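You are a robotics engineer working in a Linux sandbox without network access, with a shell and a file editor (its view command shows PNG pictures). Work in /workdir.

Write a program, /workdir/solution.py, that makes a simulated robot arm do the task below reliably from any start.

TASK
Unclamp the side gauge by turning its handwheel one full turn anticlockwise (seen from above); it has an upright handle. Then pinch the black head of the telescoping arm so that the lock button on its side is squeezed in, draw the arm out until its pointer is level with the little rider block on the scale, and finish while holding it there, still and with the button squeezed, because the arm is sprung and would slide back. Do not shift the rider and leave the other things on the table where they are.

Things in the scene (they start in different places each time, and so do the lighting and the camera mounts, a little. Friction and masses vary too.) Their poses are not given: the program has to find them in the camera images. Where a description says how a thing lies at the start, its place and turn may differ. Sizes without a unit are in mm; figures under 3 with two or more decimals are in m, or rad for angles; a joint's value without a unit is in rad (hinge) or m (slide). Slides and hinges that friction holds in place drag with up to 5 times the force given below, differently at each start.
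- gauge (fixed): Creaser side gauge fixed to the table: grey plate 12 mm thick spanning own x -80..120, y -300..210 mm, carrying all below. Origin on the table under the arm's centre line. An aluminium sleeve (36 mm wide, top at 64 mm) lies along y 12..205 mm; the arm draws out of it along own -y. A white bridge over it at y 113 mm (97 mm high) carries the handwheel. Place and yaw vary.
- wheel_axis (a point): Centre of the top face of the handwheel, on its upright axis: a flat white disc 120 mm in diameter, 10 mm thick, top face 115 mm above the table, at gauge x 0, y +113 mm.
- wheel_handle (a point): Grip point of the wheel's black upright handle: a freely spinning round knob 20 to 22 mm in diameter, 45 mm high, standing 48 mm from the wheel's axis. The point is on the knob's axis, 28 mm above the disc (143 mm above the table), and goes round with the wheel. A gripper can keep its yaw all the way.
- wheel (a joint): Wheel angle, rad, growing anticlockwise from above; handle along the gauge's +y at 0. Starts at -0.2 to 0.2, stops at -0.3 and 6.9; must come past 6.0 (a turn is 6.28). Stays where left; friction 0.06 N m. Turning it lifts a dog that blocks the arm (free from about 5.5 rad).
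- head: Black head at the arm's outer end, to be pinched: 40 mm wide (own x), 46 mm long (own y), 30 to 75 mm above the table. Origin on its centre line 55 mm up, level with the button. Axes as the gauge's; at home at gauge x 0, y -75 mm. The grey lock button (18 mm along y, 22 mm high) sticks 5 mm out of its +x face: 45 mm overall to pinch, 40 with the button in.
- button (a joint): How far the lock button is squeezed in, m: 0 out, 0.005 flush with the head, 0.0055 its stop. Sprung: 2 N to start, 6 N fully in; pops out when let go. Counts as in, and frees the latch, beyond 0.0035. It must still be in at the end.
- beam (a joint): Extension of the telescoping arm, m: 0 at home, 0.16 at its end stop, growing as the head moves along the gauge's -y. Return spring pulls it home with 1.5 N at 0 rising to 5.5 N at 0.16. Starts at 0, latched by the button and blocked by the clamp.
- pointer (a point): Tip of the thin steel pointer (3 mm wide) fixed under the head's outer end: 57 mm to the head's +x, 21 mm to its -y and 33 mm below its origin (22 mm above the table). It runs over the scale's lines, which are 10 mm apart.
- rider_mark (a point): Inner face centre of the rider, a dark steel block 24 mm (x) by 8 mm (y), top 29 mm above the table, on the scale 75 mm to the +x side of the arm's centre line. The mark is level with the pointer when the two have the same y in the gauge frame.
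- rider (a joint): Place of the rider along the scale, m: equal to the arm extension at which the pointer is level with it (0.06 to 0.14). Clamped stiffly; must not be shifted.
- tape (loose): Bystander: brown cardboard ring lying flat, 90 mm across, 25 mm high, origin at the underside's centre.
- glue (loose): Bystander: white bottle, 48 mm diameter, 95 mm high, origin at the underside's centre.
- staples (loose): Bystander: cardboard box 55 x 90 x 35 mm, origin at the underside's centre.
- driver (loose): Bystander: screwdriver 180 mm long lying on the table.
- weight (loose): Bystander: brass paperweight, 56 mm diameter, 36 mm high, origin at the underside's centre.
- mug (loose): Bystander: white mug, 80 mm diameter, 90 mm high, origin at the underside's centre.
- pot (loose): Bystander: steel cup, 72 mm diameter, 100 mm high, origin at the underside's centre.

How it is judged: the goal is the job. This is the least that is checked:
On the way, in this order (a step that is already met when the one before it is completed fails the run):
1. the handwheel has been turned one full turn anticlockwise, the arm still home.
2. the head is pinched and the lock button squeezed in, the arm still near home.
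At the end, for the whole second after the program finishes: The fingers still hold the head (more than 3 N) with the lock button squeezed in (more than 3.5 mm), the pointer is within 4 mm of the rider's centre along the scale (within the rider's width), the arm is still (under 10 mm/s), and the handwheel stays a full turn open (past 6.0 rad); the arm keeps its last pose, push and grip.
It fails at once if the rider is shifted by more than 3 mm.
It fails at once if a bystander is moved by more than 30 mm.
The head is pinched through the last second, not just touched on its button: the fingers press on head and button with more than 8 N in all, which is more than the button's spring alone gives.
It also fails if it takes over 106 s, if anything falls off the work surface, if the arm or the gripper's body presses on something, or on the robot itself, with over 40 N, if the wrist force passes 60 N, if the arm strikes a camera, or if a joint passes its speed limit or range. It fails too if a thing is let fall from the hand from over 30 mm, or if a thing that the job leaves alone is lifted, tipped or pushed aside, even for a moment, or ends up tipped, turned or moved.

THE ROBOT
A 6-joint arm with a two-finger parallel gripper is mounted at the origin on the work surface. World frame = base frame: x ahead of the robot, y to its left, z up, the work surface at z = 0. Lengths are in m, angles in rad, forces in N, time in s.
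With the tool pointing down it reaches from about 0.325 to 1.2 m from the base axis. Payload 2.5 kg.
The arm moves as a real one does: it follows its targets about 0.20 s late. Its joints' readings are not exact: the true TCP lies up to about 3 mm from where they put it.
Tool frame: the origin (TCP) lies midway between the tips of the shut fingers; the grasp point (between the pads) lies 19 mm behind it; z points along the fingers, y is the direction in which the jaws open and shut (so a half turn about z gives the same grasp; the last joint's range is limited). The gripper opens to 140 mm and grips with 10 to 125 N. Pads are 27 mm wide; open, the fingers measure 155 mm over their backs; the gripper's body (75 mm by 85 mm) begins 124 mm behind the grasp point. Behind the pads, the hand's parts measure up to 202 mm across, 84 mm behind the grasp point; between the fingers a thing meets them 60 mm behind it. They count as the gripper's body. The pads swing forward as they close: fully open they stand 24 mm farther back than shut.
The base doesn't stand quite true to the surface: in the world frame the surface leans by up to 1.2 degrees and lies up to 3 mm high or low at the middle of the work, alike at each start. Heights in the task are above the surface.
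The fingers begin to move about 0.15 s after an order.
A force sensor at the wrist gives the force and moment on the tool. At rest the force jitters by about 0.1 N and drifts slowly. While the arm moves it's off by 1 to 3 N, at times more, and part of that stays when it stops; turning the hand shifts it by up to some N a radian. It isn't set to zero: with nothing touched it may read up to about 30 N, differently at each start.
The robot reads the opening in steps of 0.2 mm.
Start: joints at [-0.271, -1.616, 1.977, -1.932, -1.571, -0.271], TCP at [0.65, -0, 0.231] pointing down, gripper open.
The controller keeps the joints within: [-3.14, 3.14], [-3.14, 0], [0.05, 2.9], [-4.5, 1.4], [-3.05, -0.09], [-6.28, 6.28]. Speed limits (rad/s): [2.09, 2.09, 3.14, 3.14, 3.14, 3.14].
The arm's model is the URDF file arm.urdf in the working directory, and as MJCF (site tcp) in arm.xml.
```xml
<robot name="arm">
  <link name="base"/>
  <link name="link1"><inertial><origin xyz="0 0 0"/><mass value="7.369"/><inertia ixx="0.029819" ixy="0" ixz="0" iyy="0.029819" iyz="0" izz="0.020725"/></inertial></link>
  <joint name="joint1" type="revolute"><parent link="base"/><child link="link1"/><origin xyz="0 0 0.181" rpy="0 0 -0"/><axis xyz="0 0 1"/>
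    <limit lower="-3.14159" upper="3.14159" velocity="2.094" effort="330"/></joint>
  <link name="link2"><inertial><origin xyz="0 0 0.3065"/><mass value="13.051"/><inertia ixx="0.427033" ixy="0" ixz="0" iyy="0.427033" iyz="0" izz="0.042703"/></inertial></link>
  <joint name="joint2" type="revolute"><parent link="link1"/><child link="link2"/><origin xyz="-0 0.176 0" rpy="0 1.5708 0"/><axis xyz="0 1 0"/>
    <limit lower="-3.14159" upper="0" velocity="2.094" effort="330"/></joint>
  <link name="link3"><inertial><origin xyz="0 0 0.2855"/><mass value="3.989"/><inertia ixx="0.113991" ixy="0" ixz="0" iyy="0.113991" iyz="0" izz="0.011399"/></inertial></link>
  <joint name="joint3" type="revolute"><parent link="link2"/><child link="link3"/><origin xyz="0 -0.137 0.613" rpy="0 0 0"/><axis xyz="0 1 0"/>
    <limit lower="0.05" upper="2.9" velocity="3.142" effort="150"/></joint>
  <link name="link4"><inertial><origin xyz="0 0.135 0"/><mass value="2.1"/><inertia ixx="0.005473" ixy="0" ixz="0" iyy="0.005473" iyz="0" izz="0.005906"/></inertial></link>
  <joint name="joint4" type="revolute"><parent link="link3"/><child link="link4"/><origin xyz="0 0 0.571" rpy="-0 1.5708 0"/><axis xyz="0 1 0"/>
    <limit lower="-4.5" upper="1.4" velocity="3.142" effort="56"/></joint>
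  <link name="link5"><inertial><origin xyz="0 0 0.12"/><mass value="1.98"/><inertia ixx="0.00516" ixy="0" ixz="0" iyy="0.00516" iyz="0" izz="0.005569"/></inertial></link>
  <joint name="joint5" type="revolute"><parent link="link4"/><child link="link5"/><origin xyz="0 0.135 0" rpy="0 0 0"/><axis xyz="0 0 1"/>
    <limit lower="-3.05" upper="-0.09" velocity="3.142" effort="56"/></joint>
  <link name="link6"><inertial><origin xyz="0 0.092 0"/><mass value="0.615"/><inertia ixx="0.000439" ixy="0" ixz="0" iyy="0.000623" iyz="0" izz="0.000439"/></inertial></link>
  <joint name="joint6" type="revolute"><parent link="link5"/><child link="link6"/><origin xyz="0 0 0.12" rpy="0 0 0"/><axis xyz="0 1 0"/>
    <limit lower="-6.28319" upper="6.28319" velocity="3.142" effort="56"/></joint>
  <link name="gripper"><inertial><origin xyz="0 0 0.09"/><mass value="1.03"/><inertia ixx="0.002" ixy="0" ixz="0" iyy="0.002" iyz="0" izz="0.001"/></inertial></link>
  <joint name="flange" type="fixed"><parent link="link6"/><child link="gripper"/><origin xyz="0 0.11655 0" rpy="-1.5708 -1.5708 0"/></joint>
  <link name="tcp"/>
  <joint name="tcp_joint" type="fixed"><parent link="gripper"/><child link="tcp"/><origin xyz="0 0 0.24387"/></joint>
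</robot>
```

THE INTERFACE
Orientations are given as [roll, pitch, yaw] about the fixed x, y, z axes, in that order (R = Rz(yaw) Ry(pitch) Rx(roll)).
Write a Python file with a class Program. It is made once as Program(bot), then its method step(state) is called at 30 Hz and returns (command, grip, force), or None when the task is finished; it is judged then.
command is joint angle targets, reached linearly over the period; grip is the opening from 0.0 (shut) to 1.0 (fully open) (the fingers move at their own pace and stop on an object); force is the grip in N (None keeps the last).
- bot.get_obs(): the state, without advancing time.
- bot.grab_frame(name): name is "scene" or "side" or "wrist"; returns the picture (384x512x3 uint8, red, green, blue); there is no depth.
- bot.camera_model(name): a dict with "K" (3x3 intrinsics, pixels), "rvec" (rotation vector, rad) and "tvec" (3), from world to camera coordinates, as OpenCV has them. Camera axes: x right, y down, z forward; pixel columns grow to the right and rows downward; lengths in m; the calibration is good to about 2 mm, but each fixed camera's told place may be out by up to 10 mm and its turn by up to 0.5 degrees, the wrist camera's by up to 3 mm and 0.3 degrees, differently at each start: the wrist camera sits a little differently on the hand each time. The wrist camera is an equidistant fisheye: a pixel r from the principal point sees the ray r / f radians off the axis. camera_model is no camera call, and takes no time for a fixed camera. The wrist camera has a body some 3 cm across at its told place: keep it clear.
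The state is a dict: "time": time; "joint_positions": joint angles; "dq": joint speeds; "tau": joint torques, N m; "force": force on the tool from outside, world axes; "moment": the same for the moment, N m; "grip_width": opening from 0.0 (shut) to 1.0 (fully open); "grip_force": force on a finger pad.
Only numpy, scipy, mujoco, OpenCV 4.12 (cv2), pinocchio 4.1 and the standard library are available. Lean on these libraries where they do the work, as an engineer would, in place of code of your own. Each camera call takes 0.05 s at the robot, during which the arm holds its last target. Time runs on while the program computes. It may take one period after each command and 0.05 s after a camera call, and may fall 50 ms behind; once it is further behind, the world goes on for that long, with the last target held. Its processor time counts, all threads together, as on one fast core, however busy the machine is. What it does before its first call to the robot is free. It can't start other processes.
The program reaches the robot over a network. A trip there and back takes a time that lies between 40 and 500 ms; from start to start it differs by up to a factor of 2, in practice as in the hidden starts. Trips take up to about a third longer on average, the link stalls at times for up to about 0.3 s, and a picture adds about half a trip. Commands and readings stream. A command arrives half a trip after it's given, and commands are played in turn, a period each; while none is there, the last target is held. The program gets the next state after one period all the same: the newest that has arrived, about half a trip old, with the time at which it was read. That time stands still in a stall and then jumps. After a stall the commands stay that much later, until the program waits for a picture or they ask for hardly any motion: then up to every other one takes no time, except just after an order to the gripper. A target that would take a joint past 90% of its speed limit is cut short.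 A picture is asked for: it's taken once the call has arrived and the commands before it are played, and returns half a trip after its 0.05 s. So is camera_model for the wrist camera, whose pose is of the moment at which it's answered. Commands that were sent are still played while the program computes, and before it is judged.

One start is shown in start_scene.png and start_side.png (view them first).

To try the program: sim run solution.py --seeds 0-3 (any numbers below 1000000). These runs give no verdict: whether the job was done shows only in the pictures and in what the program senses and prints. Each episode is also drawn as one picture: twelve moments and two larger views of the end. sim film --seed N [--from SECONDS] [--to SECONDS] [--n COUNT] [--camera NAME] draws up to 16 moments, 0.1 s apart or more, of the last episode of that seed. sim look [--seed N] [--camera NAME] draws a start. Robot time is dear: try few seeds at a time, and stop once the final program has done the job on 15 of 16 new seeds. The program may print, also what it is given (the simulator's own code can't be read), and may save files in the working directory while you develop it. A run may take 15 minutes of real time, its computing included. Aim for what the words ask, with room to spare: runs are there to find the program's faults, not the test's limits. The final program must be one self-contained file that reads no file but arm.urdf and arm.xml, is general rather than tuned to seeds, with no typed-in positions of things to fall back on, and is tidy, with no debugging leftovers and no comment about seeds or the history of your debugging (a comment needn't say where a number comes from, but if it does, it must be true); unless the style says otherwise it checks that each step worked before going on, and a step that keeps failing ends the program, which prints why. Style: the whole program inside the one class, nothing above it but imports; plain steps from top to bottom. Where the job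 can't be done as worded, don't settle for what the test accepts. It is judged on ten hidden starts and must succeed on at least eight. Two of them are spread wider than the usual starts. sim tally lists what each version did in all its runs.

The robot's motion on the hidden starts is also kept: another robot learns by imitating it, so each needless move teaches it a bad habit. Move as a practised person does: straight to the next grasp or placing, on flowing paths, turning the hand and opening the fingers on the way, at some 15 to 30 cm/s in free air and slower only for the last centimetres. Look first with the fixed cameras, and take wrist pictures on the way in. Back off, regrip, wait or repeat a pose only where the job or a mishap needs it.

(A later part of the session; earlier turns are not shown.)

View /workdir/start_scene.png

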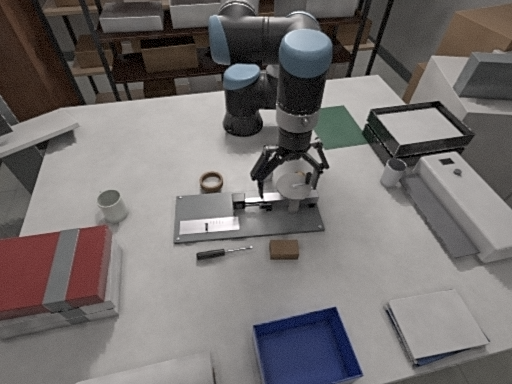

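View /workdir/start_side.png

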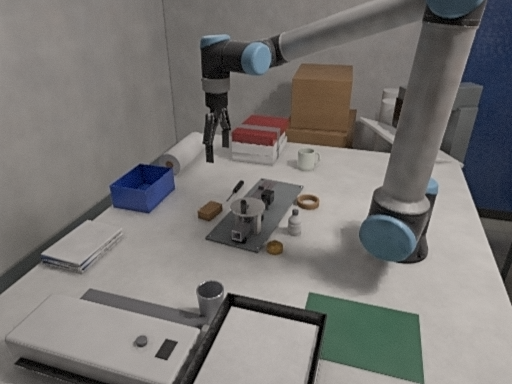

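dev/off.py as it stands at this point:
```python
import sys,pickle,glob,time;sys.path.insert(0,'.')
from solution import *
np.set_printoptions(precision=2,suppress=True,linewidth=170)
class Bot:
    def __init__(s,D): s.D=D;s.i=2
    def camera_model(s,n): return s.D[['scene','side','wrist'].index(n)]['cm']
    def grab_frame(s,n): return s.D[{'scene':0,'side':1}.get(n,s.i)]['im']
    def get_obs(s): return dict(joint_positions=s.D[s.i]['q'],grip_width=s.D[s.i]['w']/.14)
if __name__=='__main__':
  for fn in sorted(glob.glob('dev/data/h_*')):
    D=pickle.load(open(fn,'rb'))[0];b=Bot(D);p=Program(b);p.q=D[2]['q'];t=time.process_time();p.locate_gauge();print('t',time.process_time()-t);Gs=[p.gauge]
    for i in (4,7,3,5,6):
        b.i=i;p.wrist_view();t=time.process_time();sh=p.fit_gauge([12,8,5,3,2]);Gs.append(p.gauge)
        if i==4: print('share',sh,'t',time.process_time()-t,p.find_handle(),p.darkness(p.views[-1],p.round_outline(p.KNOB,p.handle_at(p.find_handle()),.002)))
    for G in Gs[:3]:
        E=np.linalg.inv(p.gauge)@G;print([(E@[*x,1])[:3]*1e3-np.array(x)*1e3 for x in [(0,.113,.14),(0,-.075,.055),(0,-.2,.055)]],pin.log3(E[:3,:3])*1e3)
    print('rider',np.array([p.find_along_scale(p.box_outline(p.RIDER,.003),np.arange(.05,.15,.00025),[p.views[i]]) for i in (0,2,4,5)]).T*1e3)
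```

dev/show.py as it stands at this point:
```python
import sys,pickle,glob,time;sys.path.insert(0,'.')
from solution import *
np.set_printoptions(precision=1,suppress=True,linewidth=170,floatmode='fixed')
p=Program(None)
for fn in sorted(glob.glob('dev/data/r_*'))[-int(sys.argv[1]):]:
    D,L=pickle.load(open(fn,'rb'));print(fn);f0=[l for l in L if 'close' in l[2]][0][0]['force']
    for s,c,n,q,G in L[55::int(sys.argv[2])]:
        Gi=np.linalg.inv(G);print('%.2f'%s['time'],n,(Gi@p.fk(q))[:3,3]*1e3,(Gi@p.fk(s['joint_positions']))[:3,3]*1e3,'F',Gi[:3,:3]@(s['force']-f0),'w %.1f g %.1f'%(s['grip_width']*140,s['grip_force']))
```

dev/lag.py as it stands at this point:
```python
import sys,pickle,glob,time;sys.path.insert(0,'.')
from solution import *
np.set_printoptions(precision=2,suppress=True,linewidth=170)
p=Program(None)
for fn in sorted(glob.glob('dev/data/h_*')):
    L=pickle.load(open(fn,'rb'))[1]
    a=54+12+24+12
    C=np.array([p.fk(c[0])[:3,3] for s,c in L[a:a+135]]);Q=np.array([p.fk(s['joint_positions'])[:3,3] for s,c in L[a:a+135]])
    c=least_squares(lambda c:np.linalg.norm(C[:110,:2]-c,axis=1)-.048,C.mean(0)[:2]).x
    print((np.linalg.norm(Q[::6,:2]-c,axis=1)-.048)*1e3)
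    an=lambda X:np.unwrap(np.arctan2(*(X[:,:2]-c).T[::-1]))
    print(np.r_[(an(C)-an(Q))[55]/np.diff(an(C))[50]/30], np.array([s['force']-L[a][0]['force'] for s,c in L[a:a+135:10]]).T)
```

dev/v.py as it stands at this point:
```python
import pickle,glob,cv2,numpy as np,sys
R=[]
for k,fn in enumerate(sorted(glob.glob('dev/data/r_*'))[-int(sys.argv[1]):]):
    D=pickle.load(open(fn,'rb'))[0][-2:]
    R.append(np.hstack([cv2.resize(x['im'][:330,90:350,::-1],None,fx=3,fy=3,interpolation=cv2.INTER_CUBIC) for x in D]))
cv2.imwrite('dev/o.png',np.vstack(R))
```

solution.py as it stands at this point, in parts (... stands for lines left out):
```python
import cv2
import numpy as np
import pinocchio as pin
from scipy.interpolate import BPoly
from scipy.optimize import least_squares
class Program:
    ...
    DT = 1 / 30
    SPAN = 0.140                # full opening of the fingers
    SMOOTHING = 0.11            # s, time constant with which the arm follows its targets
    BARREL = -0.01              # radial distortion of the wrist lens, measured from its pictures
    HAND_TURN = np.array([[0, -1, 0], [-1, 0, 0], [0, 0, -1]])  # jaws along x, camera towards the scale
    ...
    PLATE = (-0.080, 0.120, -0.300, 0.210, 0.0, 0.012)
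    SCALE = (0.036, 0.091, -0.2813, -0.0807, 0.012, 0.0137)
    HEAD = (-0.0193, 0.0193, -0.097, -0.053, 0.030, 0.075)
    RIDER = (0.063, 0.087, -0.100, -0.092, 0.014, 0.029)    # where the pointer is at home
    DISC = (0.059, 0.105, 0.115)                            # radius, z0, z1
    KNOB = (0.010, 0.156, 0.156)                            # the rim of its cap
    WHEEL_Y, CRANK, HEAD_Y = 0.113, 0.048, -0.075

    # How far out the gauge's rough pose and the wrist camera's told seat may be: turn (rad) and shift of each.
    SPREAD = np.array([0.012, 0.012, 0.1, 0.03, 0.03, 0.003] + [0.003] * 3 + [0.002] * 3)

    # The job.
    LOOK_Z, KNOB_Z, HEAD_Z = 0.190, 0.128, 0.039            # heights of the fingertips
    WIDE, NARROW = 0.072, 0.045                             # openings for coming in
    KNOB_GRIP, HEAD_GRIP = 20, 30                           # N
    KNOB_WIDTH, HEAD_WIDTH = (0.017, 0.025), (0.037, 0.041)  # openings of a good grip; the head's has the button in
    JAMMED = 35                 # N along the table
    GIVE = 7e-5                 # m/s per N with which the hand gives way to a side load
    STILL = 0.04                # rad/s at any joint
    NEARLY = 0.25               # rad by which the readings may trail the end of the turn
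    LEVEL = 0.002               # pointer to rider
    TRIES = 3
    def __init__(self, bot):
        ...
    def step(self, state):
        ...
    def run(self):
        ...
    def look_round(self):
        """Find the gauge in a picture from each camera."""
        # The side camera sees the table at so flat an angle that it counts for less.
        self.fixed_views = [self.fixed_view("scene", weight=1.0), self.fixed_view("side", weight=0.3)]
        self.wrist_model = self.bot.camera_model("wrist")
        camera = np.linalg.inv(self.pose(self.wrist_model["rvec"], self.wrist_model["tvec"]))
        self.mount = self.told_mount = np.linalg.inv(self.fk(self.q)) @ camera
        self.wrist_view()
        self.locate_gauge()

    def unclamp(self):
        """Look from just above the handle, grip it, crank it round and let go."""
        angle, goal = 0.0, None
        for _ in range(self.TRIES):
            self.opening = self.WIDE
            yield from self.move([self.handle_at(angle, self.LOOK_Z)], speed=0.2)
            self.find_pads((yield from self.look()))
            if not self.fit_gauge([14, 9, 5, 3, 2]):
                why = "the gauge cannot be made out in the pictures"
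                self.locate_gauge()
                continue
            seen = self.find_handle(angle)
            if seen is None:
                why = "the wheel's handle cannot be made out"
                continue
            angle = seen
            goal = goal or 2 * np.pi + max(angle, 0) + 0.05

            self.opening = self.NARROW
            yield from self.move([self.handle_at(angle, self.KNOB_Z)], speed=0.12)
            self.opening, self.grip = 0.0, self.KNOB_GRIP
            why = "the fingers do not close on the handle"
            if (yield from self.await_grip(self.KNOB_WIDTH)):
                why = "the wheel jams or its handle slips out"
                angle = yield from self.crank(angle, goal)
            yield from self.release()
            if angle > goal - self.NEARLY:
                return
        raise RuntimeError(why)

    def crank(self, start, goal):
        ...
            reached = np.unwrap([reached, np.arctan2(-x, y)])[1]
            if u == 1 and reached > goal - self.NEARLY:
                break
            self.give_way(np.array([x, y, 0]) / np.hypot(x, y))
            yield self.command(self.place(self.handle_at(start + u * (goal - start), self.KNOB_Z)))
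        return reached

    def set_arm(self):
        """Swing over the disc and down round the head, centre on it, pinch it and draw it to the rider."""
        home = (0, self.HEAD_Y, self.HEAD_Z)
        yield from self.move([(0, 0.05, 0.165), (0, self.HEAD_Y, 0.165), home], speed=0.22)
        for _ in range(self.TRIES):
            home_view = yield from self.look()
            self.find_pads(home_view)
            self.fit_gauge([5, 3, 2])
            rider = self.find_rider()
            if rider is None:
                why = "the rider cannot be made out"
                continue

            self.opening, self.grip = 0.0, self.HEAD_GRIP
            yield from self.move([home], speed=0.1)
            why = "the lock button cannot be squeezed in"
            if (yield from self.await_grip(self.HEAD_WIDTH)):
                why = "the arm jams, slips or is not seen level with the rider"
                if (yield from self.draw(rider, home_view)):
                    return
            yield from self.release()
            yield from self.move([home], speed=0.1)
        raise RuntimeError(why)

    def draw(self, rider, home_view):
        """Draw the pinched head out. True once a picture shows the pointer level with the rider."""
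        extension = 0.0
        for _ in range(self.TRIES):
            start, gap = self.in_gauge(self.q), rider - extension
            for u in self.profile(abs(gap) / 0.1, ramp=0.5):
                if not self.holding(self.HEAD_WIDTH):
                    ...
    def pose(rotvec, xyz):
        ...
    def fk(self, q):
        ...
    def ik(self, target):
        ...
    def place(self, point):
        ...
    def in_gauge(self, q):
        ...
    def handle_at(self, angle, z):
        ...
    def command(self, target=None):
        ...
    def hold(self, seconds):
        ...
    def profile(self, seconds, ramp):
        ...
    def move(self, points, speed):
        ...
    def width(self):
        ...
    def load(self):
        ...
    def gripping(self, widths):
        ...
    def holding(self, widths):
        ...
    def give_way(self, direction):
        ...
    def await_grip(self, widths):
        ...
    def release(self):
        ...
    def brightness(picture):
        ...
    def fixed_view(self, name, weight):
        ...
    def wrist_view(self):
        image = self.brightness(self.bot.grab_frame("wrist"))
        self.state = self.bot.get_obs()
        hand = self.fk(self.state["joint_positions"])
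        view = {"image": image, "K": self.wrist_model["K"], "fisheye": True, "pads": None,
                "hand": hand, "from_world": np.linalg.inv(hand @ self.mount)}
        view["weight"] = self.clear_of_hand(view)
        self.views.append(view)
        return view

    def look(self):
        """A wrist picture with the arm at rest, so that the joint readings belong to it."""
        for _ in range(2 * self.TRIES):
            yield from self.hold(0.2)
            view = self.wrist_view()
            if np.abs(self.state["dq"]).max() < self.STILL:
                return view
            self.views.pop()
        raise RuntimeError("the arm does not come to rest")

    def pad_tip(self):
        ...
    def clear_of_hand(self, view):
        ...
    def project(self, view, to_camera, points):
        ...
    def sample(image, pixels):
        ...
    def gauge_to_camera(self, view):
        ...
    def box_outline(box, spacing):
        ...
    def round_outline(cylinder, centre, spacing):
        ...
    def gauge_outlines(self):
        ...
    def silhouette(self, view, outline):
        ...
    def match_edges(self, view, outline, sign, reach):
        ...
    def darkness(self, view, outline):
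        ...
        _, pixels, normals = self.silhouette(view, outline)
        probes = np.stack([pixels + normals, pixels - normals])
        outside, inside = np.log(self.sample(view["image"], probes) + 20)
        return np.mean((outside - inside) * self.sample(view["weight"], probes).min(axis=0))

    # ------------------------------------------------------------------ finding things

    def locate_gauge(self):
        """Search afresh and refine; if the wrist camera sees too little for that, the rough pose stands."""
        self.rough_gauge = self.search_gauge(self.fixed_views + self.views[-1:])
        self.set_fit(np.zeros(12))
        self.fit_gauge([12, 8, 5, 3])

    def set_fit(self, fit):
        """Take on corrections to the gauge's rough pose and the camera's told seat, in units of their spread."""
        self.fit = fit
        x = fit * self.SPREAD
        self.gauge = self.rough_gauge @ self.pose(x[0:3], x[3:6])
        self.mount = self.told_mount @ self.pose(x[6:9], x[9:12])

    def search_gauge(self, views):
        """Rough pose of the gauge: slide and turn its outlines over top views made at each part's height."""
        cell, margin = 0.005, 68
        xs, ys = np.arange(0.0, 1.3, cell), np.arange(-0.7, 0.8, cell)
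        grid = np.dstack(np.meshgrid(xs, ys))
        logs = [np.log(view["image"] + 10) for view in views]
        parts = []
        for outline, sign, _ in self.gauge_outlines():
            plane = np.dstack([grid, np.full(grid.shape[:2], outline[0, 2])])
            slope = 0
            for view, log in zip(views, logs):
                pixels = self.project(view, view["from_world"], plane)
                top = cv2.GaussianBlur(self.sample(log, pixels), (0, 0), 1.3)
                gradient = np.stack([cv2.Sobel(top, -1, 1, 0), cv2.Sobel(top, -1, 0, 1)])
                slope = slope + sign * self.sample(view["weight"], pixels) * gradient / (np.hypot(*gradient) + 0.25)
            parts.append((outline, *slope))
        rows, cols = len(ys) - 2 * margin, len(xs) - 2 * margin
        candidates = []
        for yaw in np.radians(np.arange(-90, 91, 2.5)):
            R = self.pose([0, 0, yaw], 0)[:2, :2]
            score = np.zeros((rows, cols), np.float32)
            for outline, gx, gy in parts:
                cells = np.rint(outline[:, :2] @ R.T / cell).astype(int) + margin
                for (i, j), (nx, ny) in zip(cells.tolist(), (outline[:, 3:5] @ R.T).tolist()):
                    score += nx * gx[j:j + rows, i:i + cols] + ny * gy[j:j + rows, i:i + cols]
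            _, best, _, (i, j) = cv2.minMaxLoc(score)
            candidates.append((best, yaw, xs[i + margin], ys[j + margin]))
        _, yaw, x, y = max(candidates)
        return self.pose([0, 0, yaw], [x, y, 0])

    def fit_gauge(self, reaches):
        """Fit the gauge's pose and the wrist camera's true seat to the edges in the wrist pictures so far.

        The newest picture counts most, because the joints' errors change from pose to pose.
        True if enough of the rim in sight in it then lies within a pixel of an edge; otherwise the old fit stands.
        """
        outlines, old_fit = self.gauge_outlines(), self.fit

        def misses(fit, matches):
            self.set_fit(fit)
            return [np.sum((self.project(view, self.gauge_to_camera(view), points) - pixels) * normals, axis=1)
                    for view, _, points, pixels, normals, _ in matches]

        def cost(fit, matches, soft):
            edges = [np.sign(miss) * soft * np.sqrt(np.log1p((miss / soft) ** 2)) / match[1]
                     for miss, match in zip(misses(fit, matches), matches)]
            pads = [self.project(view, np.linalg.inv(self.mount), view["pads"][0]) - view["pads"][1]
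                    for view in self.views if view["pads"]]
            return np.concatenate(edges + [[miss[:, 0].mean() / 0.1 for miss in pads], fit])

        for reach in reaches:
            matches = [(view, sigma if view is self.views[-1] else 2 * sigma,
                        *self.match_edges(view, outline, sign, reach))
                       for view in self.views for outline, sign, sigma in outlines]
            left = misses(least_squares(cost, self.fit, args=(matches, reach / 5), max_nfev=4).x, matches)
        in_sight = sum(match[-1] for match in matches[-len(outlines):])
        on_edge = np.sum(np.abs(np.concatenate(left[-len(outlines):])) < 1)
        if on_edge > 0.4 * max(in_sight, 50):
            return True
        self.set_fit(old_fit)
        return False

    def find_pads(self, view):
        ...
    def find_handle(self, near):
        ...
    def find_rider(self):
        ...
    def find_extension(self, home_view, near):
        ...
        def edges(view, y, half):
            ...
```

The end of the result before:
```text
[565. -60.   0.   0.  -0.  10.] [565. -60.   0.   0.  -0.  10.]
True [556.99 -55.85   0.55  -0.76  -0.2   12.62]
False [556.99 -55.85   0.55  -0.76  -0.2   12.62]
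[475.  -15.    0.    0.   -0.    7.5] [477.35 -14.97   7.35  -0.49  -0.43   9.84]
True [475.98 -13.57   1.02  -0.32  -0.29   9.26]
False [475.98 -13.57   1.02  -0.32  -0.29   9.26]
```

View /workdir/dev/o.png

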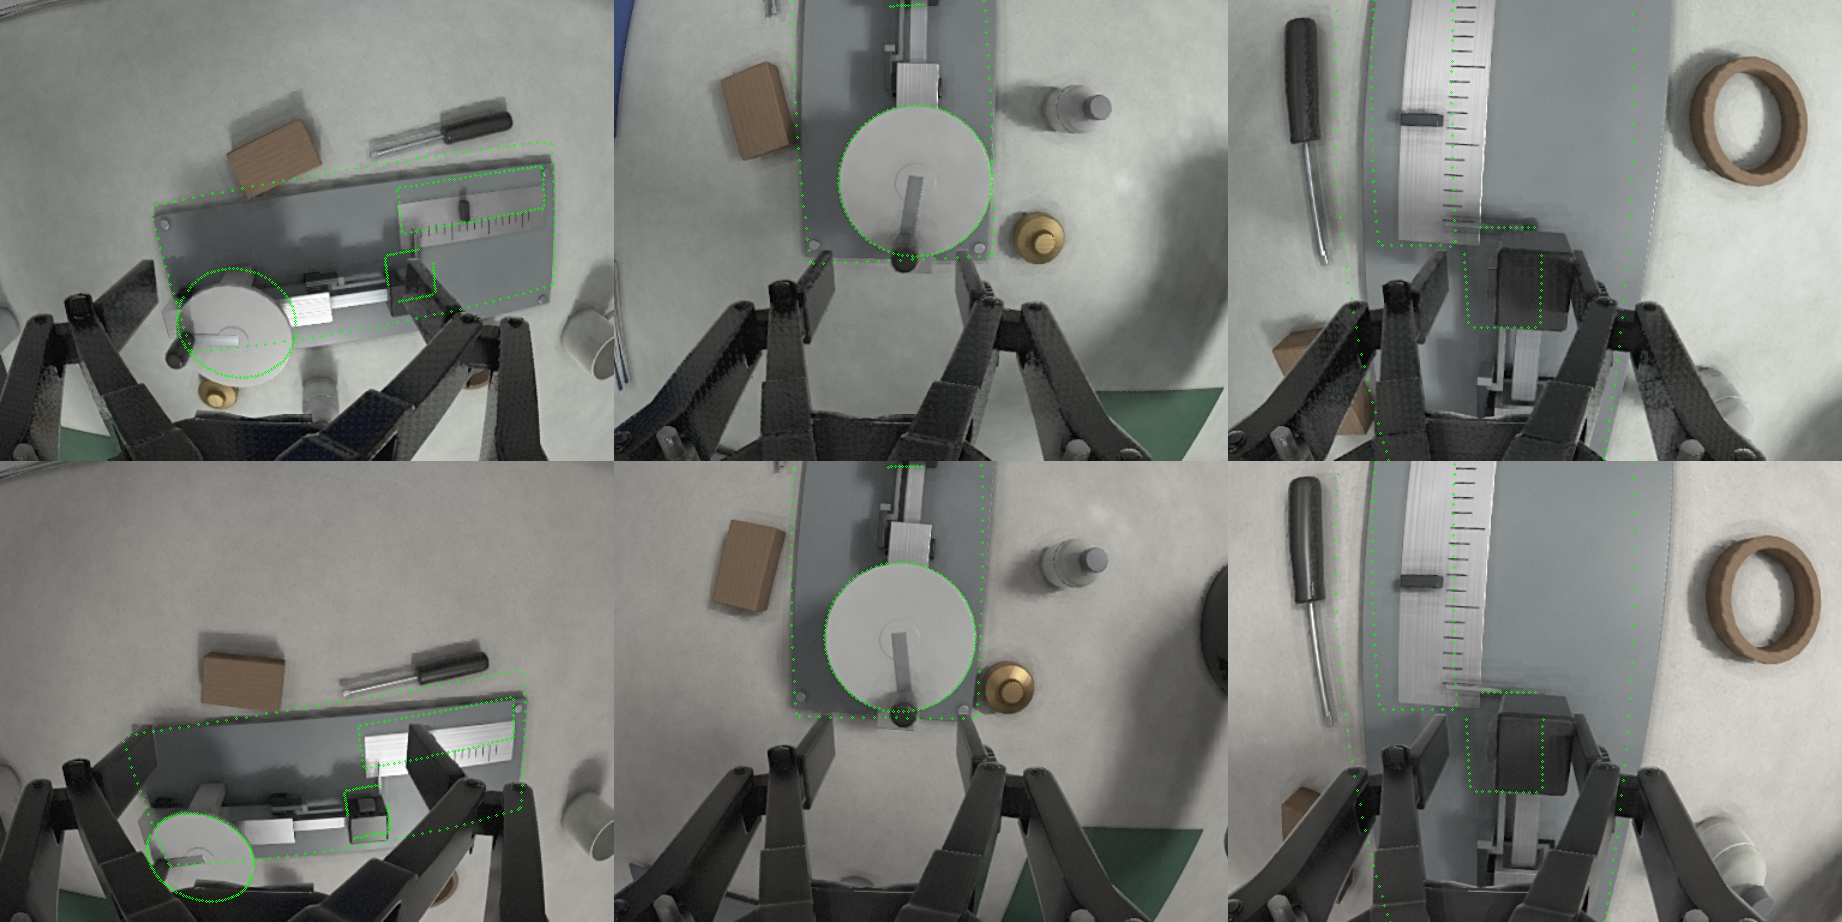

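```bash
cd /workdir; cp solution.py dev/v1.py; python - <<'E'
s=open('solution.py').read()
def rep(a,b):
    global s
    assert s.count(a)==1,a
    s=s.replace(a,b)
def between(a,b,new):
    global s
    i=s.index(a);j=s.index(b,i) if b else len(s);s=s[:i]+new+s[j:]
rep('''        self.wrist_view()
        self.locate_gauge()
''','''        self.wrist_view()
        self.search_table()
        self.locate_gauge()
''')
rep('''            if not self.fit_gauge([14, 9, 5, 3, 2]):
                why = "the gauge cannot be made out in the pictures"
                self.locate_gauge()
''','''            if not self.locate_gauge():
                why = "the wheel cannot be made out"
                self.search_table()
''')
rep("self.handle_at(angle, self.LOOK_Z)","self.handle_at(angle, self.OVER_KNOB_Z)")
rep("    LOOK_Z, KNOB_Z, HEAD_Z = 0.190, 0.128, 0.039            # heights of the fingertips\n",
"""    OVER_KNOB_Z, KNOB_Z = 0.190, 0.128                      # heights of the fingertips for looking and gripping
    OVER_HEAD_Z, HEAD_Z = 0.095, 0.039
""")
rep("    WIDE, NARROW = 0.072, 0.045                             # openings for coming in\n",
"    WIDE, ROUND_KNOB, ROUND_HEAD = 0.072, 0.045, 0.064      # openings for looking and for going down\n")
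rep("self.opening = self.NARROW","self.opening = self.ROUND_KNOB")
between("    def set_arm","    def draw",'''    def set_arm(self):
        """Swing over the disc, look from just above the head, pinch it and draw it to the rider."""
        over_head = (0, self.HEAD_Y, self.OVER_HEAD_Z)
        way = [(0, 0.06, 0.160), (0, -0.055, 0.160), over_head]
        for _ in range(self.TRIES):
            yield from self.move(way, speed=0.22)
            way = [over_head]
            home_view = yield from self.look()
            self.find_pads(home_view)
            rider = self.find_rider() if self.locate_gauge() else None
            if rider is None:
                why = "the head and the rider cannot be made out"
                continue

            self.opening = self.ROUND_HEAD
            yield from self.move([(0, self.HEAD_Y, self.HEAD_Z)], speed=0.12)
            self.opening, self.grip = 0.0, self.HEAD_GRIP
            why = "the lock button cannot be squeezed in"
            if (yield from self.await_grip(self.HEAD_WIDTH)):
                why = "the arm jams, slips or is not seen level with the rider"
                if (yield from self.draw(rider, home_view)):
                    return
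            yield from self.release()
        raise RuntimeError(why)

''')
between("    def locate_gauge","    def set_fit",'''    def search_table(self):
        """Find the gauge to a few centimetres, anywhere round the hand and up to a quarter turn either way."""
        views = self.fixed_views + self.views[-1:]
        self.rough_gauge = self.search_gauge(views, self.fk(self.q)[:2, 3], 0.35, 0.005, np.arange(-90, 91, 2.5))
        self.set_fit(np.zeros(12))

    def locate_gauge(self):
        """Search the wrist pictures round the gauge's present pose, then fit. If that fails the pose stands."""
        before = self.rough_gauge, self.fit
        yaw = np.degrees(np.arctan2(self.gauge[1, 0], self.gauge[0, 0]))
        self.rough_gauge = self.search_gauge(self.views, self.gauge[:2, 3], 0.032, 0.004, yaw + np.arange(-7, 8))
        self.set_fit(np.zeros(12))
        if self.fit_gauge():
            return True
        self.rough_gauge = before[0]
        self.set_fit(before[1])
        return False

''')
between("    def search_gauge","        grid = np.dstack",'''    def search_gauge(self, views, centre, radius, cell, yaws):
        """Rough pose of the gauge: slide and turn its outlines over top views made at each part's height."""
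        margin = int(np.hypot(self.PLATE[1], self.PLATE[2]) / cell) + 2
        half = margin + round(radius / cell)
        xs, ys = centre[:, None] + cell * np.arange(-half, half + 1)
''')
rep("        for yaw in np.radians(np.arange(-90, 91, 2.5)):","        for yaw in np.radians(yaws):")
rep("np.linalg.inv(hand @ self.mount)}","np.linalg.inv(hand @ self.told_mount)}")
rep("        self.mount = self.told_mount = np","        self.told_mount = np")
rep("def fit_gauge(self, reaches):","def fit_gauge(self):")
rep("for reach in reaches:","for reach in (10, 6, 3, 2):")
rep("within a pixel of an edge; otherwise the old fit stands.","within a pixel of an edge.")
rep("outlines, old_fit = self.gauge_outlines(), self.fit","outlines = self.gauge_outlines()")
rep('''        if on_edge > 0.4 * max(in_sight, 50):
            return True
        self.set_fit(old_fit)
        return False
''','''        self.share = on_edge / max(in_sight, 50)
        return on_edge > 0.4 * max(in_sight, 50)
''')
open('solution.py','w').write(s)
E
cat > dev/ev3.py <<'E'
import sys;sys.path.insert(0,'dev')
from off import *
import copy
rng=np.random.default_rng(0)
def chain(D,idx,kick=None):
    b=Bot(D);p=Program(b);p.q=D[2]['q'];t=time.process_time();p.look_round();T=[time.process_time()-t];G=[p.gauge];sh=[p.share]
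    if kick is not None: p.rough_gauge=p.rough_gauge@kick;p.set_fit(np.zeros(12))
    for i in idx:
        b.i=i;p.q=D[i]['q'];v=p.wrist_view();t=time.process_time()
        if D[i]['w']>.06:p.find_pads(v)
        if not p.locate_gauge() and i==idx[0]: sh.append(-p.share);p.search_table();p.locate_gauge()
        T.append(time.process_time()-t);G.append(p.gauge);sh.append(p.share)
    return p,b,G,sh,T
err=lambda A,B:max(np.linalg.norm(((A-B)@x)[:3]) for x in ([0,.113,.14,1],[0,-.075,.055,1]))*1e3
for fn in (sorted(glob.glob('dev/data/h_*'))+sorted(glob.glob('dev/data/r_*')))[-int(sys.argv[1]):]:
    D=pickle.load(open(fn,'rb'))[0];idx=(4,6) if '/h_' in fn else (3,4)
    p,b,G,sh,T=chain(D,idx);r=p.find_rider();ex=None
    if '/h_' in fn: hv=p.views[-1];b.i=7;p.wrist_view();ex=p.find_extension(hv,0)
    st=[]
    if len(sys.argv)>2:
      for sl in (np.s_[:,:210],np.s_[:,290:],np.s_[:190],np.s_[150:],None):
        E=copy.deepcopy(D);k=None
        if sl is None: k=p.pose([0,0,rng.choice([-.07,.07])],[*rng.choice([-.015,.015],2),0])
        else: E[2]['im'][sl]=140
        q,_,H,s,_=chain(E,idx,k);st.append('%.0f>%.1f>%.1f%s'%(*[err(h,G[-1]) for h in H],'!'*int(min(s[1:])<.4)))
    print(fn[-8:-4],'err',np.array([err(g,G[-1]) for g in G[:2]]),'share',np.array(sh),'T',np.array(T),'rider %.1f'%(r*1e3),ex,*st)
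E
python dev/ev3.py 30 s
```

```text
7520 err [5.92 0.36] share [0.5  0.77 0.89] T [0.45 0.11 0.15] rider 130.5 0.0005999999999999998 13>0.4>0.2 13>0.7>0.1 13>1.2>0.5 13>0.8>0.2 6>0.4>0.0
9016 err [3.16 1.24] share [0.61 0.93 0.85] T [0.44 0.11 0.14] rider 95.5 0.0003999999999999993 3>1.0>0.5 11>1.6>0.6 3>1.3>0.0 13>2.5>2.5 3>1.2>0.0
8623 err [0.94 0.26] share [0.58 0.67 0.77] T [0.44 0.1  0.14] rider 106.0 0.0005999999999999998 3>0.3>0.1 9>3.1>0.2 2>0.4>0.3 12>5.4>0.3 1>0.2>0.0
0213 err [2.04 0.7 ] share [0.89 0.79 0.69] T [0.45 0.11 0.15] rider 75.5 0.0005999999999999998 5>0.5>0.4 2>0.7>0.1 2>0.7>0.0 5>1.1>0.7 2>0.7>0.0
5064 err [2.19 0.71] share [0.6  0.66 0.65] T [0.44 0.11 0.14] rider 105.5 None 3>0.7>0.1 8>6.8>0.3 3>0.9>0.4 12>9.4>0.4 2>0.7>0.0
5286 err [3.11 0.72] share [0.61 0.92 0.72] T [0.44 0.11 0.14] rider 95.0 None 3>0.7>0.5 11>1.3>0.6 3>0.7>0.0 13>2.9>2.6 3>0.7>0.0
1976 err [2.29 0.77] share [0.6  0.66 0.68] T [0.44 0.1  0.13] rider 105.5 None 3>0.7>0.1 9>6.8>0.2 3>0.9>0.3 12>9.3>0.2 2>0.8>0.0
6079 err [3.16 0.74] share [0.61 0.92 0.69] T [0.42 0.1  0.13] rider 94.5 None 3>0.7>0.6 11>1.3>0.6 3>0.7>0.0 13>2.9>2.7 3>0.7>0.0
3339 err [5.11 0.44] share [0.52 0.78 0.73] T [0.44 0.11 0.13] rider 130.0 None 13>0.7>0.1 13>0.9>0.1 13>11.3>0.5 13>1.3>0.3 5>0.4>0.0
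7128 err [1.32 0.72] share [0.88 0.8  0.64] T [0.43 0.1  0.14] rider 75.5 None 4>0.6>0.5 2>0.7>0.0 2>0.7>0.0 4>0.9>0.8 1>0.7>0.0
2820 err [7.63 0.83] share [0.6  0.76 0.73] T [0.41 0.1  0.14] rider 86.0 None 32>1.1>0.4 9>0.4>0.4 16>1.1>0.5 26>0.6>0.6 8>0.8>0.0
6387 err [2.2  0.66] share [0.6  0.93 0.78] T [0.42 0.1  0.13] rider 123.5 None 2>1.0>0.6 6>1.9>0.2 2>0.8>0.1 5>1.9>0.3 2>0.7>0.0
3786 err [1.37 0.58] share [0.81 0.87 0.86] T [0.4  0.1  0.14] rider 75.5 None 11>0.7>0.8 9>1.9>0.5 16>2.1>0.3 9>1.3>0.6 1>0.6>0.0
9946 err [2.04 0.91] share [0.6  0.93 0.79] T [0.41 0.1  0.14] rider 123.5 None 2>1.1>0.7 6>2.2>0.2 2>1.1>0.1 5>2.2>0.4 2>0.9>0.0
2684 err [7.05 0.72] share [0.57 0.76 0.77] T [0.45 0.11 0.15] rider 107.0 None 2>0.8>0.2 12>1.0>0.2 11>0.8>0.4 11>1.1>0.1 7>0.8>0.0
1716 err [4.45 0.6 ] share [0.65 0.75 0.83] T [0.4  0.1  0.13] rider 131.0 None 4>0.6>0.1 5>0.6>0.1 5>0.6>0.0 20>2.9>2.5 4>0.6>0.0
4539 err [3.85 0.66] share [0.67 0.94 0.83] T [0.43 0.1  0.14] rider 104.0 None 2>0.5>0.4 11>1.9>0.3 4>0.6>0.0 11>1.9>0.9 4>0.7>0.0
1245 err [0.95 0.85] share [0.71 0.78 0.71] T [0.44 0.1  0.13] rider 120.5 None 1>0.8>0.1 4>2.1>0.1 4>1.0>0.1 4>2.5>1.1 1>0.9>0.0
6088 err [3.38 0.8 ] share [0.72 0.91 0.84] T [0.43 0.1  0.14] rider 123.5 None 5>0.9>0.1 11>2.0>0.9 4>0.8>0.0 11>3.0>2.2 3>0.8>0.0
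7218 err [4.42 1.48] share [0.78 0.8  0.67] T [0.43 0.1  0.13] rider 79.5 None 4>1.6>0.2 5>2.4>0.2 4>1.5>0.0 14>3.7>2.6 4>1.5>0.0
5460 err [6.53 1.27] share [0.64 0.74 0.8 ] T [0.42 0.1  0.14] rider 63.5 None 1>14.9>0.6 17>6.6>0.1 7>1.6>0.1 20>16.2>0.9 7>1.3>0.0
8046 err [ 5.56 14.62] share [0.79 0.7  0.81] T [0.43 0.1  0.13] rider 64.5 None 2>0.9>0.2 12>6.3>0.4 6>14.6>0.0 19>6.3>0.9 6>1.0>0.0
```

```bash
cd /workdir; cat > dev/dbg2.py <<'E'
import sys;sys.path.insert(0,'dev')
from off import *
def draw(p,v,d):
    im=cv2.resize(d['im'][...,::-1],None,fx=1.2,fy=1.2)
    for o,_,_ in p.gauge_outlines():
        for a in p.silhouette(v,o)[1]: cv2.circle(im,tuple(np.int32(a*1.2)),1,(0,255,0))
    return im
def st(G): return np.r_[G[:3,3]*1e3,np.degrees(pin.rpy.matrixToRpy(G[:3,:3].copy()))]
fn=sorted(glob.glob('dev/data/r_*'))[-1]
D,L=pickle.load(open(fn,'rb'))[:2];b=Bot(D);p=Program(b);p.q=D[2]['q'];p.look_round();print(st(p.rough_gauge),st(p.gauge));o=[draw(p,p.views[0],D[2])]
b.i=3;v=p.wrist_view();p.find_pads(v);print(p.locate_gauge(),st(p.rough_gauge),st(p.gauge));o+=[draw(p,p.views[0],D[2]),draw(p,v,D[3])]
b.i=4;v=p.wrist_view();p.find_pads(v);print(p.locate_gauge(),st(p.rough_gauge),st(p.gauge),p.fit*p.SPREAD*1e3)
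cv2.imwrite('dev/o.png',np.hstack(o))
E
python dev/dbg2.py
```

View /workdir/dev/o.png

```text
[471.01 -15.01   0.     0.    -0.     5.5 ] [468.61 -14.48   5.42   0.2   -1.47   4.92]
True [472.61 -14.48   0.     0.    -0.     7.92] [476.06 -13.87   1.18  -0.45  -0.3    9.25]
True [468.06 -13.87   0.     0.    -0.     6.25] [467.35 -14.16   2.15  -0.61  -0.48   4.88] [-10.82  -8.23 -24.03  -0.73  -0.21   2.15  -0.69  -0.08   2.02  -1.22  -1.     0.71]
```

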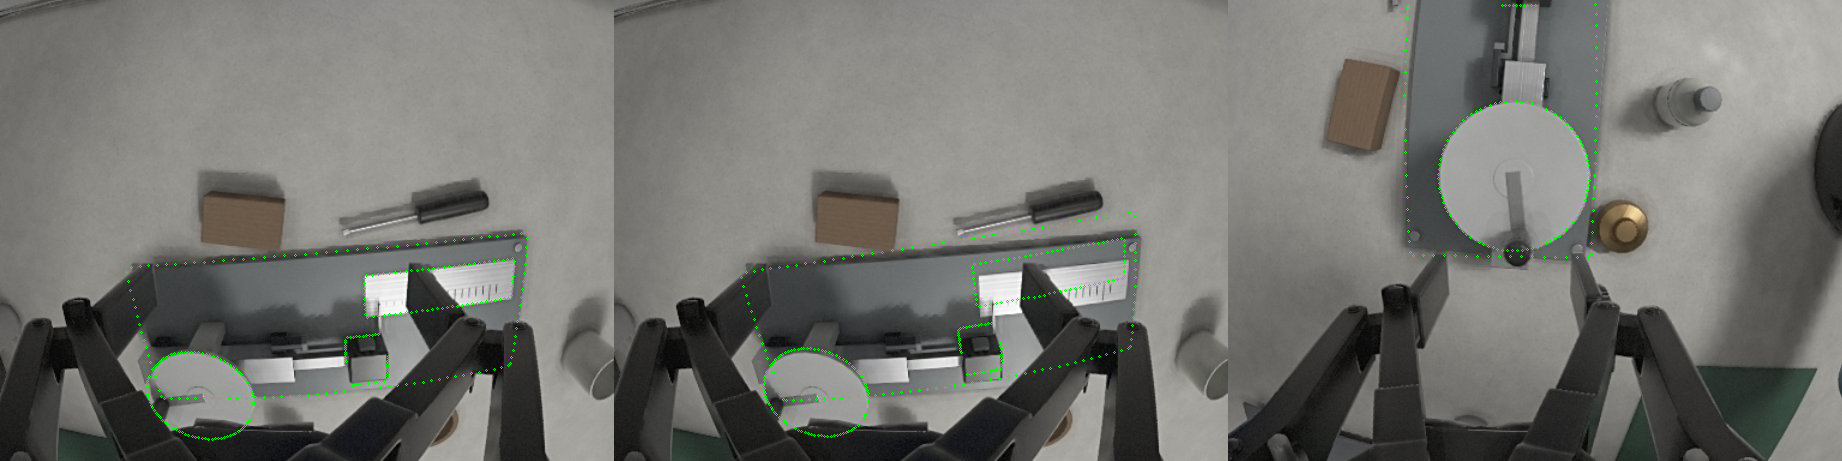

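```bash
cd /workdir; cat > dev/dbg3.py <<'E'
import sys;sys.path.insert(0,'dev')
from off import *
fn=sorted(glob.glob('dev/data/r_*'))[-1]
D,L=pickle.load(open(fn,'rb'))[:2];b=Bot(D);p=Program(b);p.q=D[2]['q'];p.look_round();b.i=3;p.wrist_view()
cell=.004;xs=np.arange(.2,.8,cell);ys=np.arange(-.4,.3,cell);grid=np.dstack(np.meshgrid(xs,ys));ims=[]
for view in p.views:
  for x,y,a in ((.4674,-.0142,4.88),(.4726,-.0145,7.92)):
    R=p.pose([0,0,np.radians(a)],0)[:2,:2];o=[]
    for outline,sign,_ in p.gauge_outlines():
        px=p.project(view,view['from_world'],np.dstack([grid,np.full(grid.shape[:2],outline[0,2])]))
        top=cv2.GaussianBlur(p.sample(np.log(view['image']+10),px),(0,0),1.3);g=np.stack([cv2.Sobel(top,-1,1,0),cv2.Sobel(top,-1,0,1)])
        s=sign*p.sample(view['weight'],px)*g/(np.hypot(*g)+.25)
        c=np.rint((outline[:,:2]@R.T+[x,y]-[xs[0],ys[0]])/cell).astype(int);n=outline[:,3:5]@R.T
        e=(s[:,c[:,1],c[:,0]].T*n).sum(1);o.append(np.array([e[outline[:,3:5]@d>.7].sum() for d in((-1,0),(1,0),(0,-1),(0,1))]).round())
    print(*o,sum(map(sum,o)))
E
python dev/dbg3.py
```

```text
[ 3. -5.  4.  0.] [ 5. 17.  5.  6.] [ 0. -8.  0.  6.] [ 0. 21. 10.  3.] 67.0
[ 4. 21.  2.  0.] [ 2. 11.  3.  5.] [1. 2. 2. 6.] [ 0. 21. 11.  2.] 93.0
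[ 5. 14.  0.  6.] [0. 0. 0. 0.] [0. 0. 0. 0.] [18. 20. 17. 14.] 94.0
[ 4. 15.  0.  6.] [0. 0. 0. 0.] [0. 0. 0. 0.] [18. 20. 17. 14.] 94.0
```

```bash
cd /workdir; python - <<'E'
s=open('solution.py').read()
def rep(a,b):
    global s
    assert s.count(a)==1,a
    s=s.replace(a,b)
def between(a,b,new):
    global s
    i=s.index(a);j=s.index(b,i) if b else len(s);s=s[:i]+new+s[j:]
between("        grid = np.dstack(np.meshgrid(xs, ys))","        rows, cols =",'''        grid = np.stack(np.meshgrid(xs, ys))
        parts = [(outline, *sum(self.edge_map(view, grid, outline, sign) for view in views) / sigma ** self.POW)
                 for outline, sign, sigma in self.gauge_outlines()]
''')
rep('''    def fit_gauge(self):''','''    def edge_map(self, view, grid, outline, sign):
        """Over a grid of world x and y, the outward direction and strength of edges that could be a part's rim."""
        to_eye = np.linalg.inv(view["from_world"])[:2, 3, None, None] - grid
        edges = 0
        for z, facing in ((outline[0, 2], False), (outline[0, 5], True)):
            pixels = self.project(view, view["from_world"], np.dstack([*grid, np.full_like(grid[0], z)]))
            top = cv2.GaussianBlur(np.log(self.sample(view["image"], pixels) + 10), (0, 0), self.SIG)
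            outward = sign * np.stack([cv2.Sobel(top, -1, 1, 0), cv2.Sobel(top, -1, 0, 1)])
            weight = self.sample(view["weight"], pixels) * ((np.sum(outward * to_eye, axis=0) > 0) == facing)
            edges = edges + weight * outward / (np.hypot(*outward) + self.EPS)
        return edges

    def fit_gauge(self):''')
rep("    TRIES = 3\n","    TRIES = 3\n    POW, SIG, EPS = 1, 1.3, .25\n")
open('solution.py','w').write(s)
E
cat > dev/ev4.py <<'E'
import sys;sys.path.insert(0,'dev')
from off import *
from multiprocessing import Pool
cv2.setNumThreads(1)
err=lambda A,B:max(np.linalg.norm(((A-B)@x)[:2]) for x in ([0,.113,0,1],[.06,-.2,0,1]))*1e3
VAR=[(0,1.3,.25),(1,1.3,.25),(1,1.,.5),(.5,1.,.5),(.5,1.3,.5),(1,1.,1.)]
def one(fn):
    D=pickle.load(open(fn,'rb'))[0];idx=(4,6) if '/h_' in fn else (3,4)
    b=Bot(D);p=Program(b);p.q=D[2]['q'];p.look_round()
    for i in idx: b.i=i;p.wrist_view();p.locate_gauge()
    G=p.gauge;yaw=np.degrees(np.arctan2(G[1,0],G[0,0]));o=[]
    for p.POW,p.SIG,p.EPS in VAR:
        o.append([err(G,p.search_gauge(p.fixed_views+p.views[:1],np.array([.65,0]),.35,.005,np.arange(-90,91,2.5)))]+[err(G,p.search_gauge(p.views[:n],G[:2,3]+.006,.032,.004,yaw+.3+np.arange(-7,8))) for n in (1,2,3)])
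    return o
F=sorted(glob.glob('dev/data/h_*'))+sorted(glob.glob('dev/data/r_*'))[6:]
R=np.array(Pool(4).map(one,F))
for k,v in enumerate(VAR): print(v,'mean',R[:,k].mean(0),'max',R[:,k].max(0))
E
OMP_NUM_THREADS=1 OPENBLAS_NUM_THREADS=1 python dev/ev4.py
```

```text
(0, 1.3, 0.25) mean [7.   5.62 4.44 4.16] max [18.66  9.35 10.3   7.1 ]
(1, 1.3, 0.25) mean [6.18 6.01 5.06 3.78] max [10.74 24.52 24.52  7.1 ]
(1, 1.0, 0.5) mean [6.   4.36 3.48 3.68] max [10.74  7.67  3.87  7.1 ]
(0.5, 1.0, 0.5) mean [5.97 4.34 3.55 3.55] max [10.74  7.67  4.02  4.02]
(0.5, 1.3, 0.5) mean [6.47 5.93 3.69 3.78] max [13.67 24.52  6.3   7.1 ]
(1, 1.0, 1.0) mean [6.   3.8  4.62 3.64] max [10.74  5.23 21.99  7.1 ]
```

```bash
cd /workdir; sed -i '/POW, SIG, EPS = /d; s/ \/ sigma \*\* self.POW)/ \/ np.sqrt(sigma))/; s/self.SIG)/1.0)/; s/self.EPS)/0.5)/' solution.py; python dev/ev3.py 30 s
```

```text
7520 err [7.   0.36] share [0.55 0.78 0.89] T [0.9  0.13 0.17] rider 130.5 0.0005999999999999998 9>0.5>0.2 7>0.7>0.1 7>14.6>0.5 7>0.8>0.2 7>0.3>0.0
9016 err [2.99 1.24] share [0.59 0.93 0.87] T [0.84 0.12 0.16] rider 95.5 0.0003999999999999993 3>1.0>0.5 8>1.5>0.6 3>1.2>0.0 8>2.4>2.5 3>1.2>0.0
8623 err [1.34 0.26] share [0.59 0.67 0.77] T [0.88 0.12 0.17] rider 106.0 0.0005999999999999998 3>0.3>0.1 5>3.3>0.2 2>0.4>0.3 13>4.5>0.2 1>0.3>0.0
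0213 err [2.01 0.68] share [0.89 0.8  0.69] T [0.85 0.12 0.17] rider 75.5 0.0005999999999999998 4>0.5>0.4 2>0.7>0.1 2>0.7>0.0 4>1.1>0.7 2>0.7>0.0
5064 err [2.18 0.74] share [0.6  0.66 0.64] T [0.85 0.12 0.15] rider 105.5 None 3>0.7>0.1 4>7.1>0.3 3>0.9>0.4 12>9.5>0.4 2>0.7>0.0
5286 err [3.22 0.68] share [0.62 0.93 0.74] T [0.87 0.12 0.16] rider 95.0 None 3>0.7>0.5 8>1.4>0.6 3>0.7>0.0 8>2.9>2.6 3>0.7>0.0
1976 err [2.29 0.79] share [0.6  0.66 0.68] T [0.81 0.11 0.15] rider 105.5 None 3>0.7>0.1 5>7.1>0.2 3>1.0>0.3 12>9.4>0.2 2>0.8>0.0
6079 err [3.27 0.7 ] share [0.62 0.93 0.69] T [0.83 0.11 0.16] rider 94.5 None 3>0.7>0.6 8>1.3>0.6 3>0.7>0.0 8>2.9>2.7 3>0.7>0.0
3339 err [3.94 0.43] share [0.5  0.78 0.73] T [0.89 0.13 0.17] rider 130.0 None 8>0.7>0.1 7>0.9>0.1 7>14.6>0.4 7>1.3>0.3 4>0.4>0.0
7128 err [1.36 0.68] share [0.89 0.8  0.64] T [0.93 0.13 0.17] rider 75.5 None 4>0.6>0.5 1>0.7>0.1 2>0.7>0.0 4>1.0>0.8 1>0.7>0.0
2820 err [7.68 0.83] share [0.62 0.76 0.72] T [0.85 0.12 0.16] rider 86.0 None 23>1.1>0.4 9>0.5>0.3 19>1.1>0.6 19>0.5>0.6 8>0.8>0.0
6387 err [2.22 0.71] share [0.6  0.93 0.77] T [0.82 0.12 0.15] rider 123.5 None 3>1.0>0.6 5>1.9>0.2 2>0.8>0.1 5>1.9>0.3 2>0.7>0.1
3786 err [1.39 0.6 ] share [0.81 0.87 0.87] T [0.83 0.11 0.16] rider 75.5 None 16>0.7>0.8 9>1.9>0.5 9>2.1>0.3 9>1.3>0.6 1>0.6>0.0
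9946 err [2.09 0.94] share [0.6  0.93 0.79] T [0.84 0.11 0.15] rider 123.5 None 2>1.1>0.6 5>2.1>0.3 2>1.0>0.1 5>2.2>0.4 2>0.9>0.0
2684 err [6.88 0.72] share [0.57 0.76 0.75] T [0.78 0.11 0.15] rider 107.0 None 2>0.8>0.3 6>1.0>0.2 6>0.8>0.4 6>1.1>0.1 7>0.7>0.0
1716 err [4.52 0.55] share [0.67 0.75 0.83] T [0.82 0.11 0.14] rider 131.0 None 4>0.6>0.0 5>0.5>0.2 5>0.5>0.1 17>3.1>2.6 5>0.5>0.0
4539 err [3.9  0.68] share [0.66 0.94 0.84] T [0.79 0.11 0.15] rider 104.0 None 1>0.5>0.4 5>1.9>0.3 4>0.7>0.0 5>1.9>0.9 4>0.7>0.0
1245 err [0.94 0.84] share [0.71 0.78 0.71] T [0.81 0.11 0.14] rider 120.5 None 1>0.8>0.1 4>2.1>0.1 4>1.0>0.1 4>2.5>1.1 1>0.9>0.0
6088 err [3.6 0.8] share [0.72 0.91 0.84] T [0.79 0.1  0.14] rider 123.5 None 5>0.9>0.1 11>2.0>0.9 4>0.8>0.0 13>3.0>2.2 4>0.8>0.0
7218 err [4.45 1.48] share [0.78 0.8  0.66] T [0.81 0.11 0.15] rider 79.5 None 4>1.5>0.2 5>2.5>0.2 4>1.4>0.0 6>3.7>2.6 4>1.5>0.0
5460 err [6.4 1.3] share [0.63 0.74 0.79] T [0.8  0.11 0.15] rider 64.0 None 1>15.1>0.6 13>9.2>0.1 7>1.6>0.1 17>7.9>0.9 6>1.3>0.0
8046 err [5.61 1.05] share [0.79 0.77 0.81] T [0.78 0.11 0.15] rider 64.5 None 1>0.9>0.3 16>6.1>0.4 6>1.1>0.0 16>1.8>0.9 6>1.0>0.0
```

```bash
cd /workdir; sed -i 's/0.35, 0.005, np.arange(-90, 91, 2.5))/0.35, 0.007, np.arange(-90, 91, 3))/; /self.share = /d' solution.py; sed 's/p.share/1/g' dev/ev3.py > dev/ev5.py; python dev/ev5.py 30 | cut -c1-75; cat solution.py dev/wrap.py > dev/logged.py; sim run dev/logged.py --seeds 107; sim run dev/logged.py --seeds 5004; sim run dev/logged.py --seeds 5002; python dev/show.py 1 5 | tail -32
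```

```text
7520 err [4.38 0.36] share [1 1 1] T [0.4  0.11 0.15] rider 130.5 0.0005999
9016 err [2.98 1.21] share [1 1 1] T [0.41 0.11 0.16] rider 95.5 0.00039999
8623 err [0.93 0.27] share [1 1 1] T [0.4  0.11 0.15] rider 106.0 0.0005999
0213 err [2.08 0.69] share [1 1 1] T [0.41 0.11 0.15] rider 75.5 0.00059999
5064 err [2.09 0.68] share [1 1 1] T [0.41 0.11 0.16] rider 105.5 None
5286 err [3.15 0.69] share [1 1 1] T [0.41 0.11 0.16] rider 94.5 None
1976 err [2.2  0.76] share [1 1 1] T [0.42 0.11 0.15] rider 105.5 None
6079 err [3.21 0.7 ] share [1 1 1] T [0.43 0.12 0.15] rider 94.5 None
3339 err [4.86 0.4 ] share [1 1 1] T [0.41 0.11 0.15] rider 130.0 None
7128 err [1.4  0.72] share [1 1 1] T [0.4  0.11 0.16] rider 75.5 None
2820 err [7.7  0.83] share [1 1 1] T [0.43 0.12 0.16] rider 86.0 None
6387 err [2.24 0.68] share [1 1 1] T [0.4  0.11 0.15] rider 123.5 None
3786 err [1.35 0.6 ] share [1 1 1] T [0.41 0.11 0.16] rider 75.5 None
9946 err [2.13 0.88] share [1 1 1] T [0.41 0.11 0.16] rider 123.5 None
2684 err [6.9  0.71] share [1 1 1] T [0.41 0.11 0.15] rider 107.0 None
1716 err [4.41 0.55] share [1 1 1] T [0.41 0.11 0.15] rider 131.0 None
4539 err [3.91 0.66] share [1 1 1] T [0.41 0.11 0.16] rider 104.0 None
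1245 err [1.   0.86] share [1 1 1] T [0.42 0.11 0.15] rider 120.5 None
6088 err [3.62 0.81] share [1 1 1] T [0.42 0.11 0.15] rider 123.5 None
7218 err [4.43 1.49] share [1 1 1] T [0.42 0.11 0.15] rider 79.5 None
5460 err [6.4  1.28] share [1 1 1] T [0.42 0.11 0.15] rider 63.5 None
8046 err [5.62 1.05] share [1 1 1] T [0.41 0.11 0.15] rider 64.5 None
seed 107: ran (17.52 s, 0.97 s of it while the program computed)
  peaks (forces smoothed over 0.04 s; joint_speed as a share of its limit): {'wrist_N': 15.16, 'joint_speed': 0.58}
  printed:
    Rider at 64.5 mm, arm drawn out 65.1 mm.
    Done: holding the arm with its pointer at the rider.
    /workdir/dev/data/r_1799219092325356394.pkl
seed 107 drawn, picture: /workdir/pics/film_46_107.png
1 run
seed 5004: ran (17.63 s, 0.98 s of it while the program computed)
  peaks (forces smoothed over 0.04 s; joint_speed as a share of its limit): {'wrist_N': 14.65, 'joint_speed': 0.44}
  printed:
    Rider at 65.0 mm, arm drawn out 65.3 mm.
    Done: holding the arm with its pointer at the rider.
    /workdir/dev/data/r_1799219107773323363.pkl
seed 5004 drawn, picture: /workdir/pics/film_47_5004.png
1 run
seed 5002: ran (18.18 s, 0.99 s of it while the program computed)
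  peaks (forces smoothed over 0.04 s; joint_speed as a share of its limit): {'wrist_N': 28.66, 'joint_speed': 0.61}
  printed:
    Rider at 82.0 mm, arm drawn out 82.8 mm.
    Done: holding the arm with its pointer at the rider.
    /workdir/dev/data/r_1799219122842384311.pkl
seed 5002 drawn, picture: /workdir/pics/film_48_5002.png
1 run
dev/data/r_1799219122842384311.pkl
Traceback (most recent call last):
  File "/workdir/dev/show.py", line 6, in <module>
    D,L=pickle.load(open(fn,'rb'));print(fn);f0=[l for l in L if 'close' in l[2]][0][0]['force']
                                                ~~~~~~~~~~~~~~~~~~~~~~~~~~~~~~~~~^^^
IndexError: list index out of range
```

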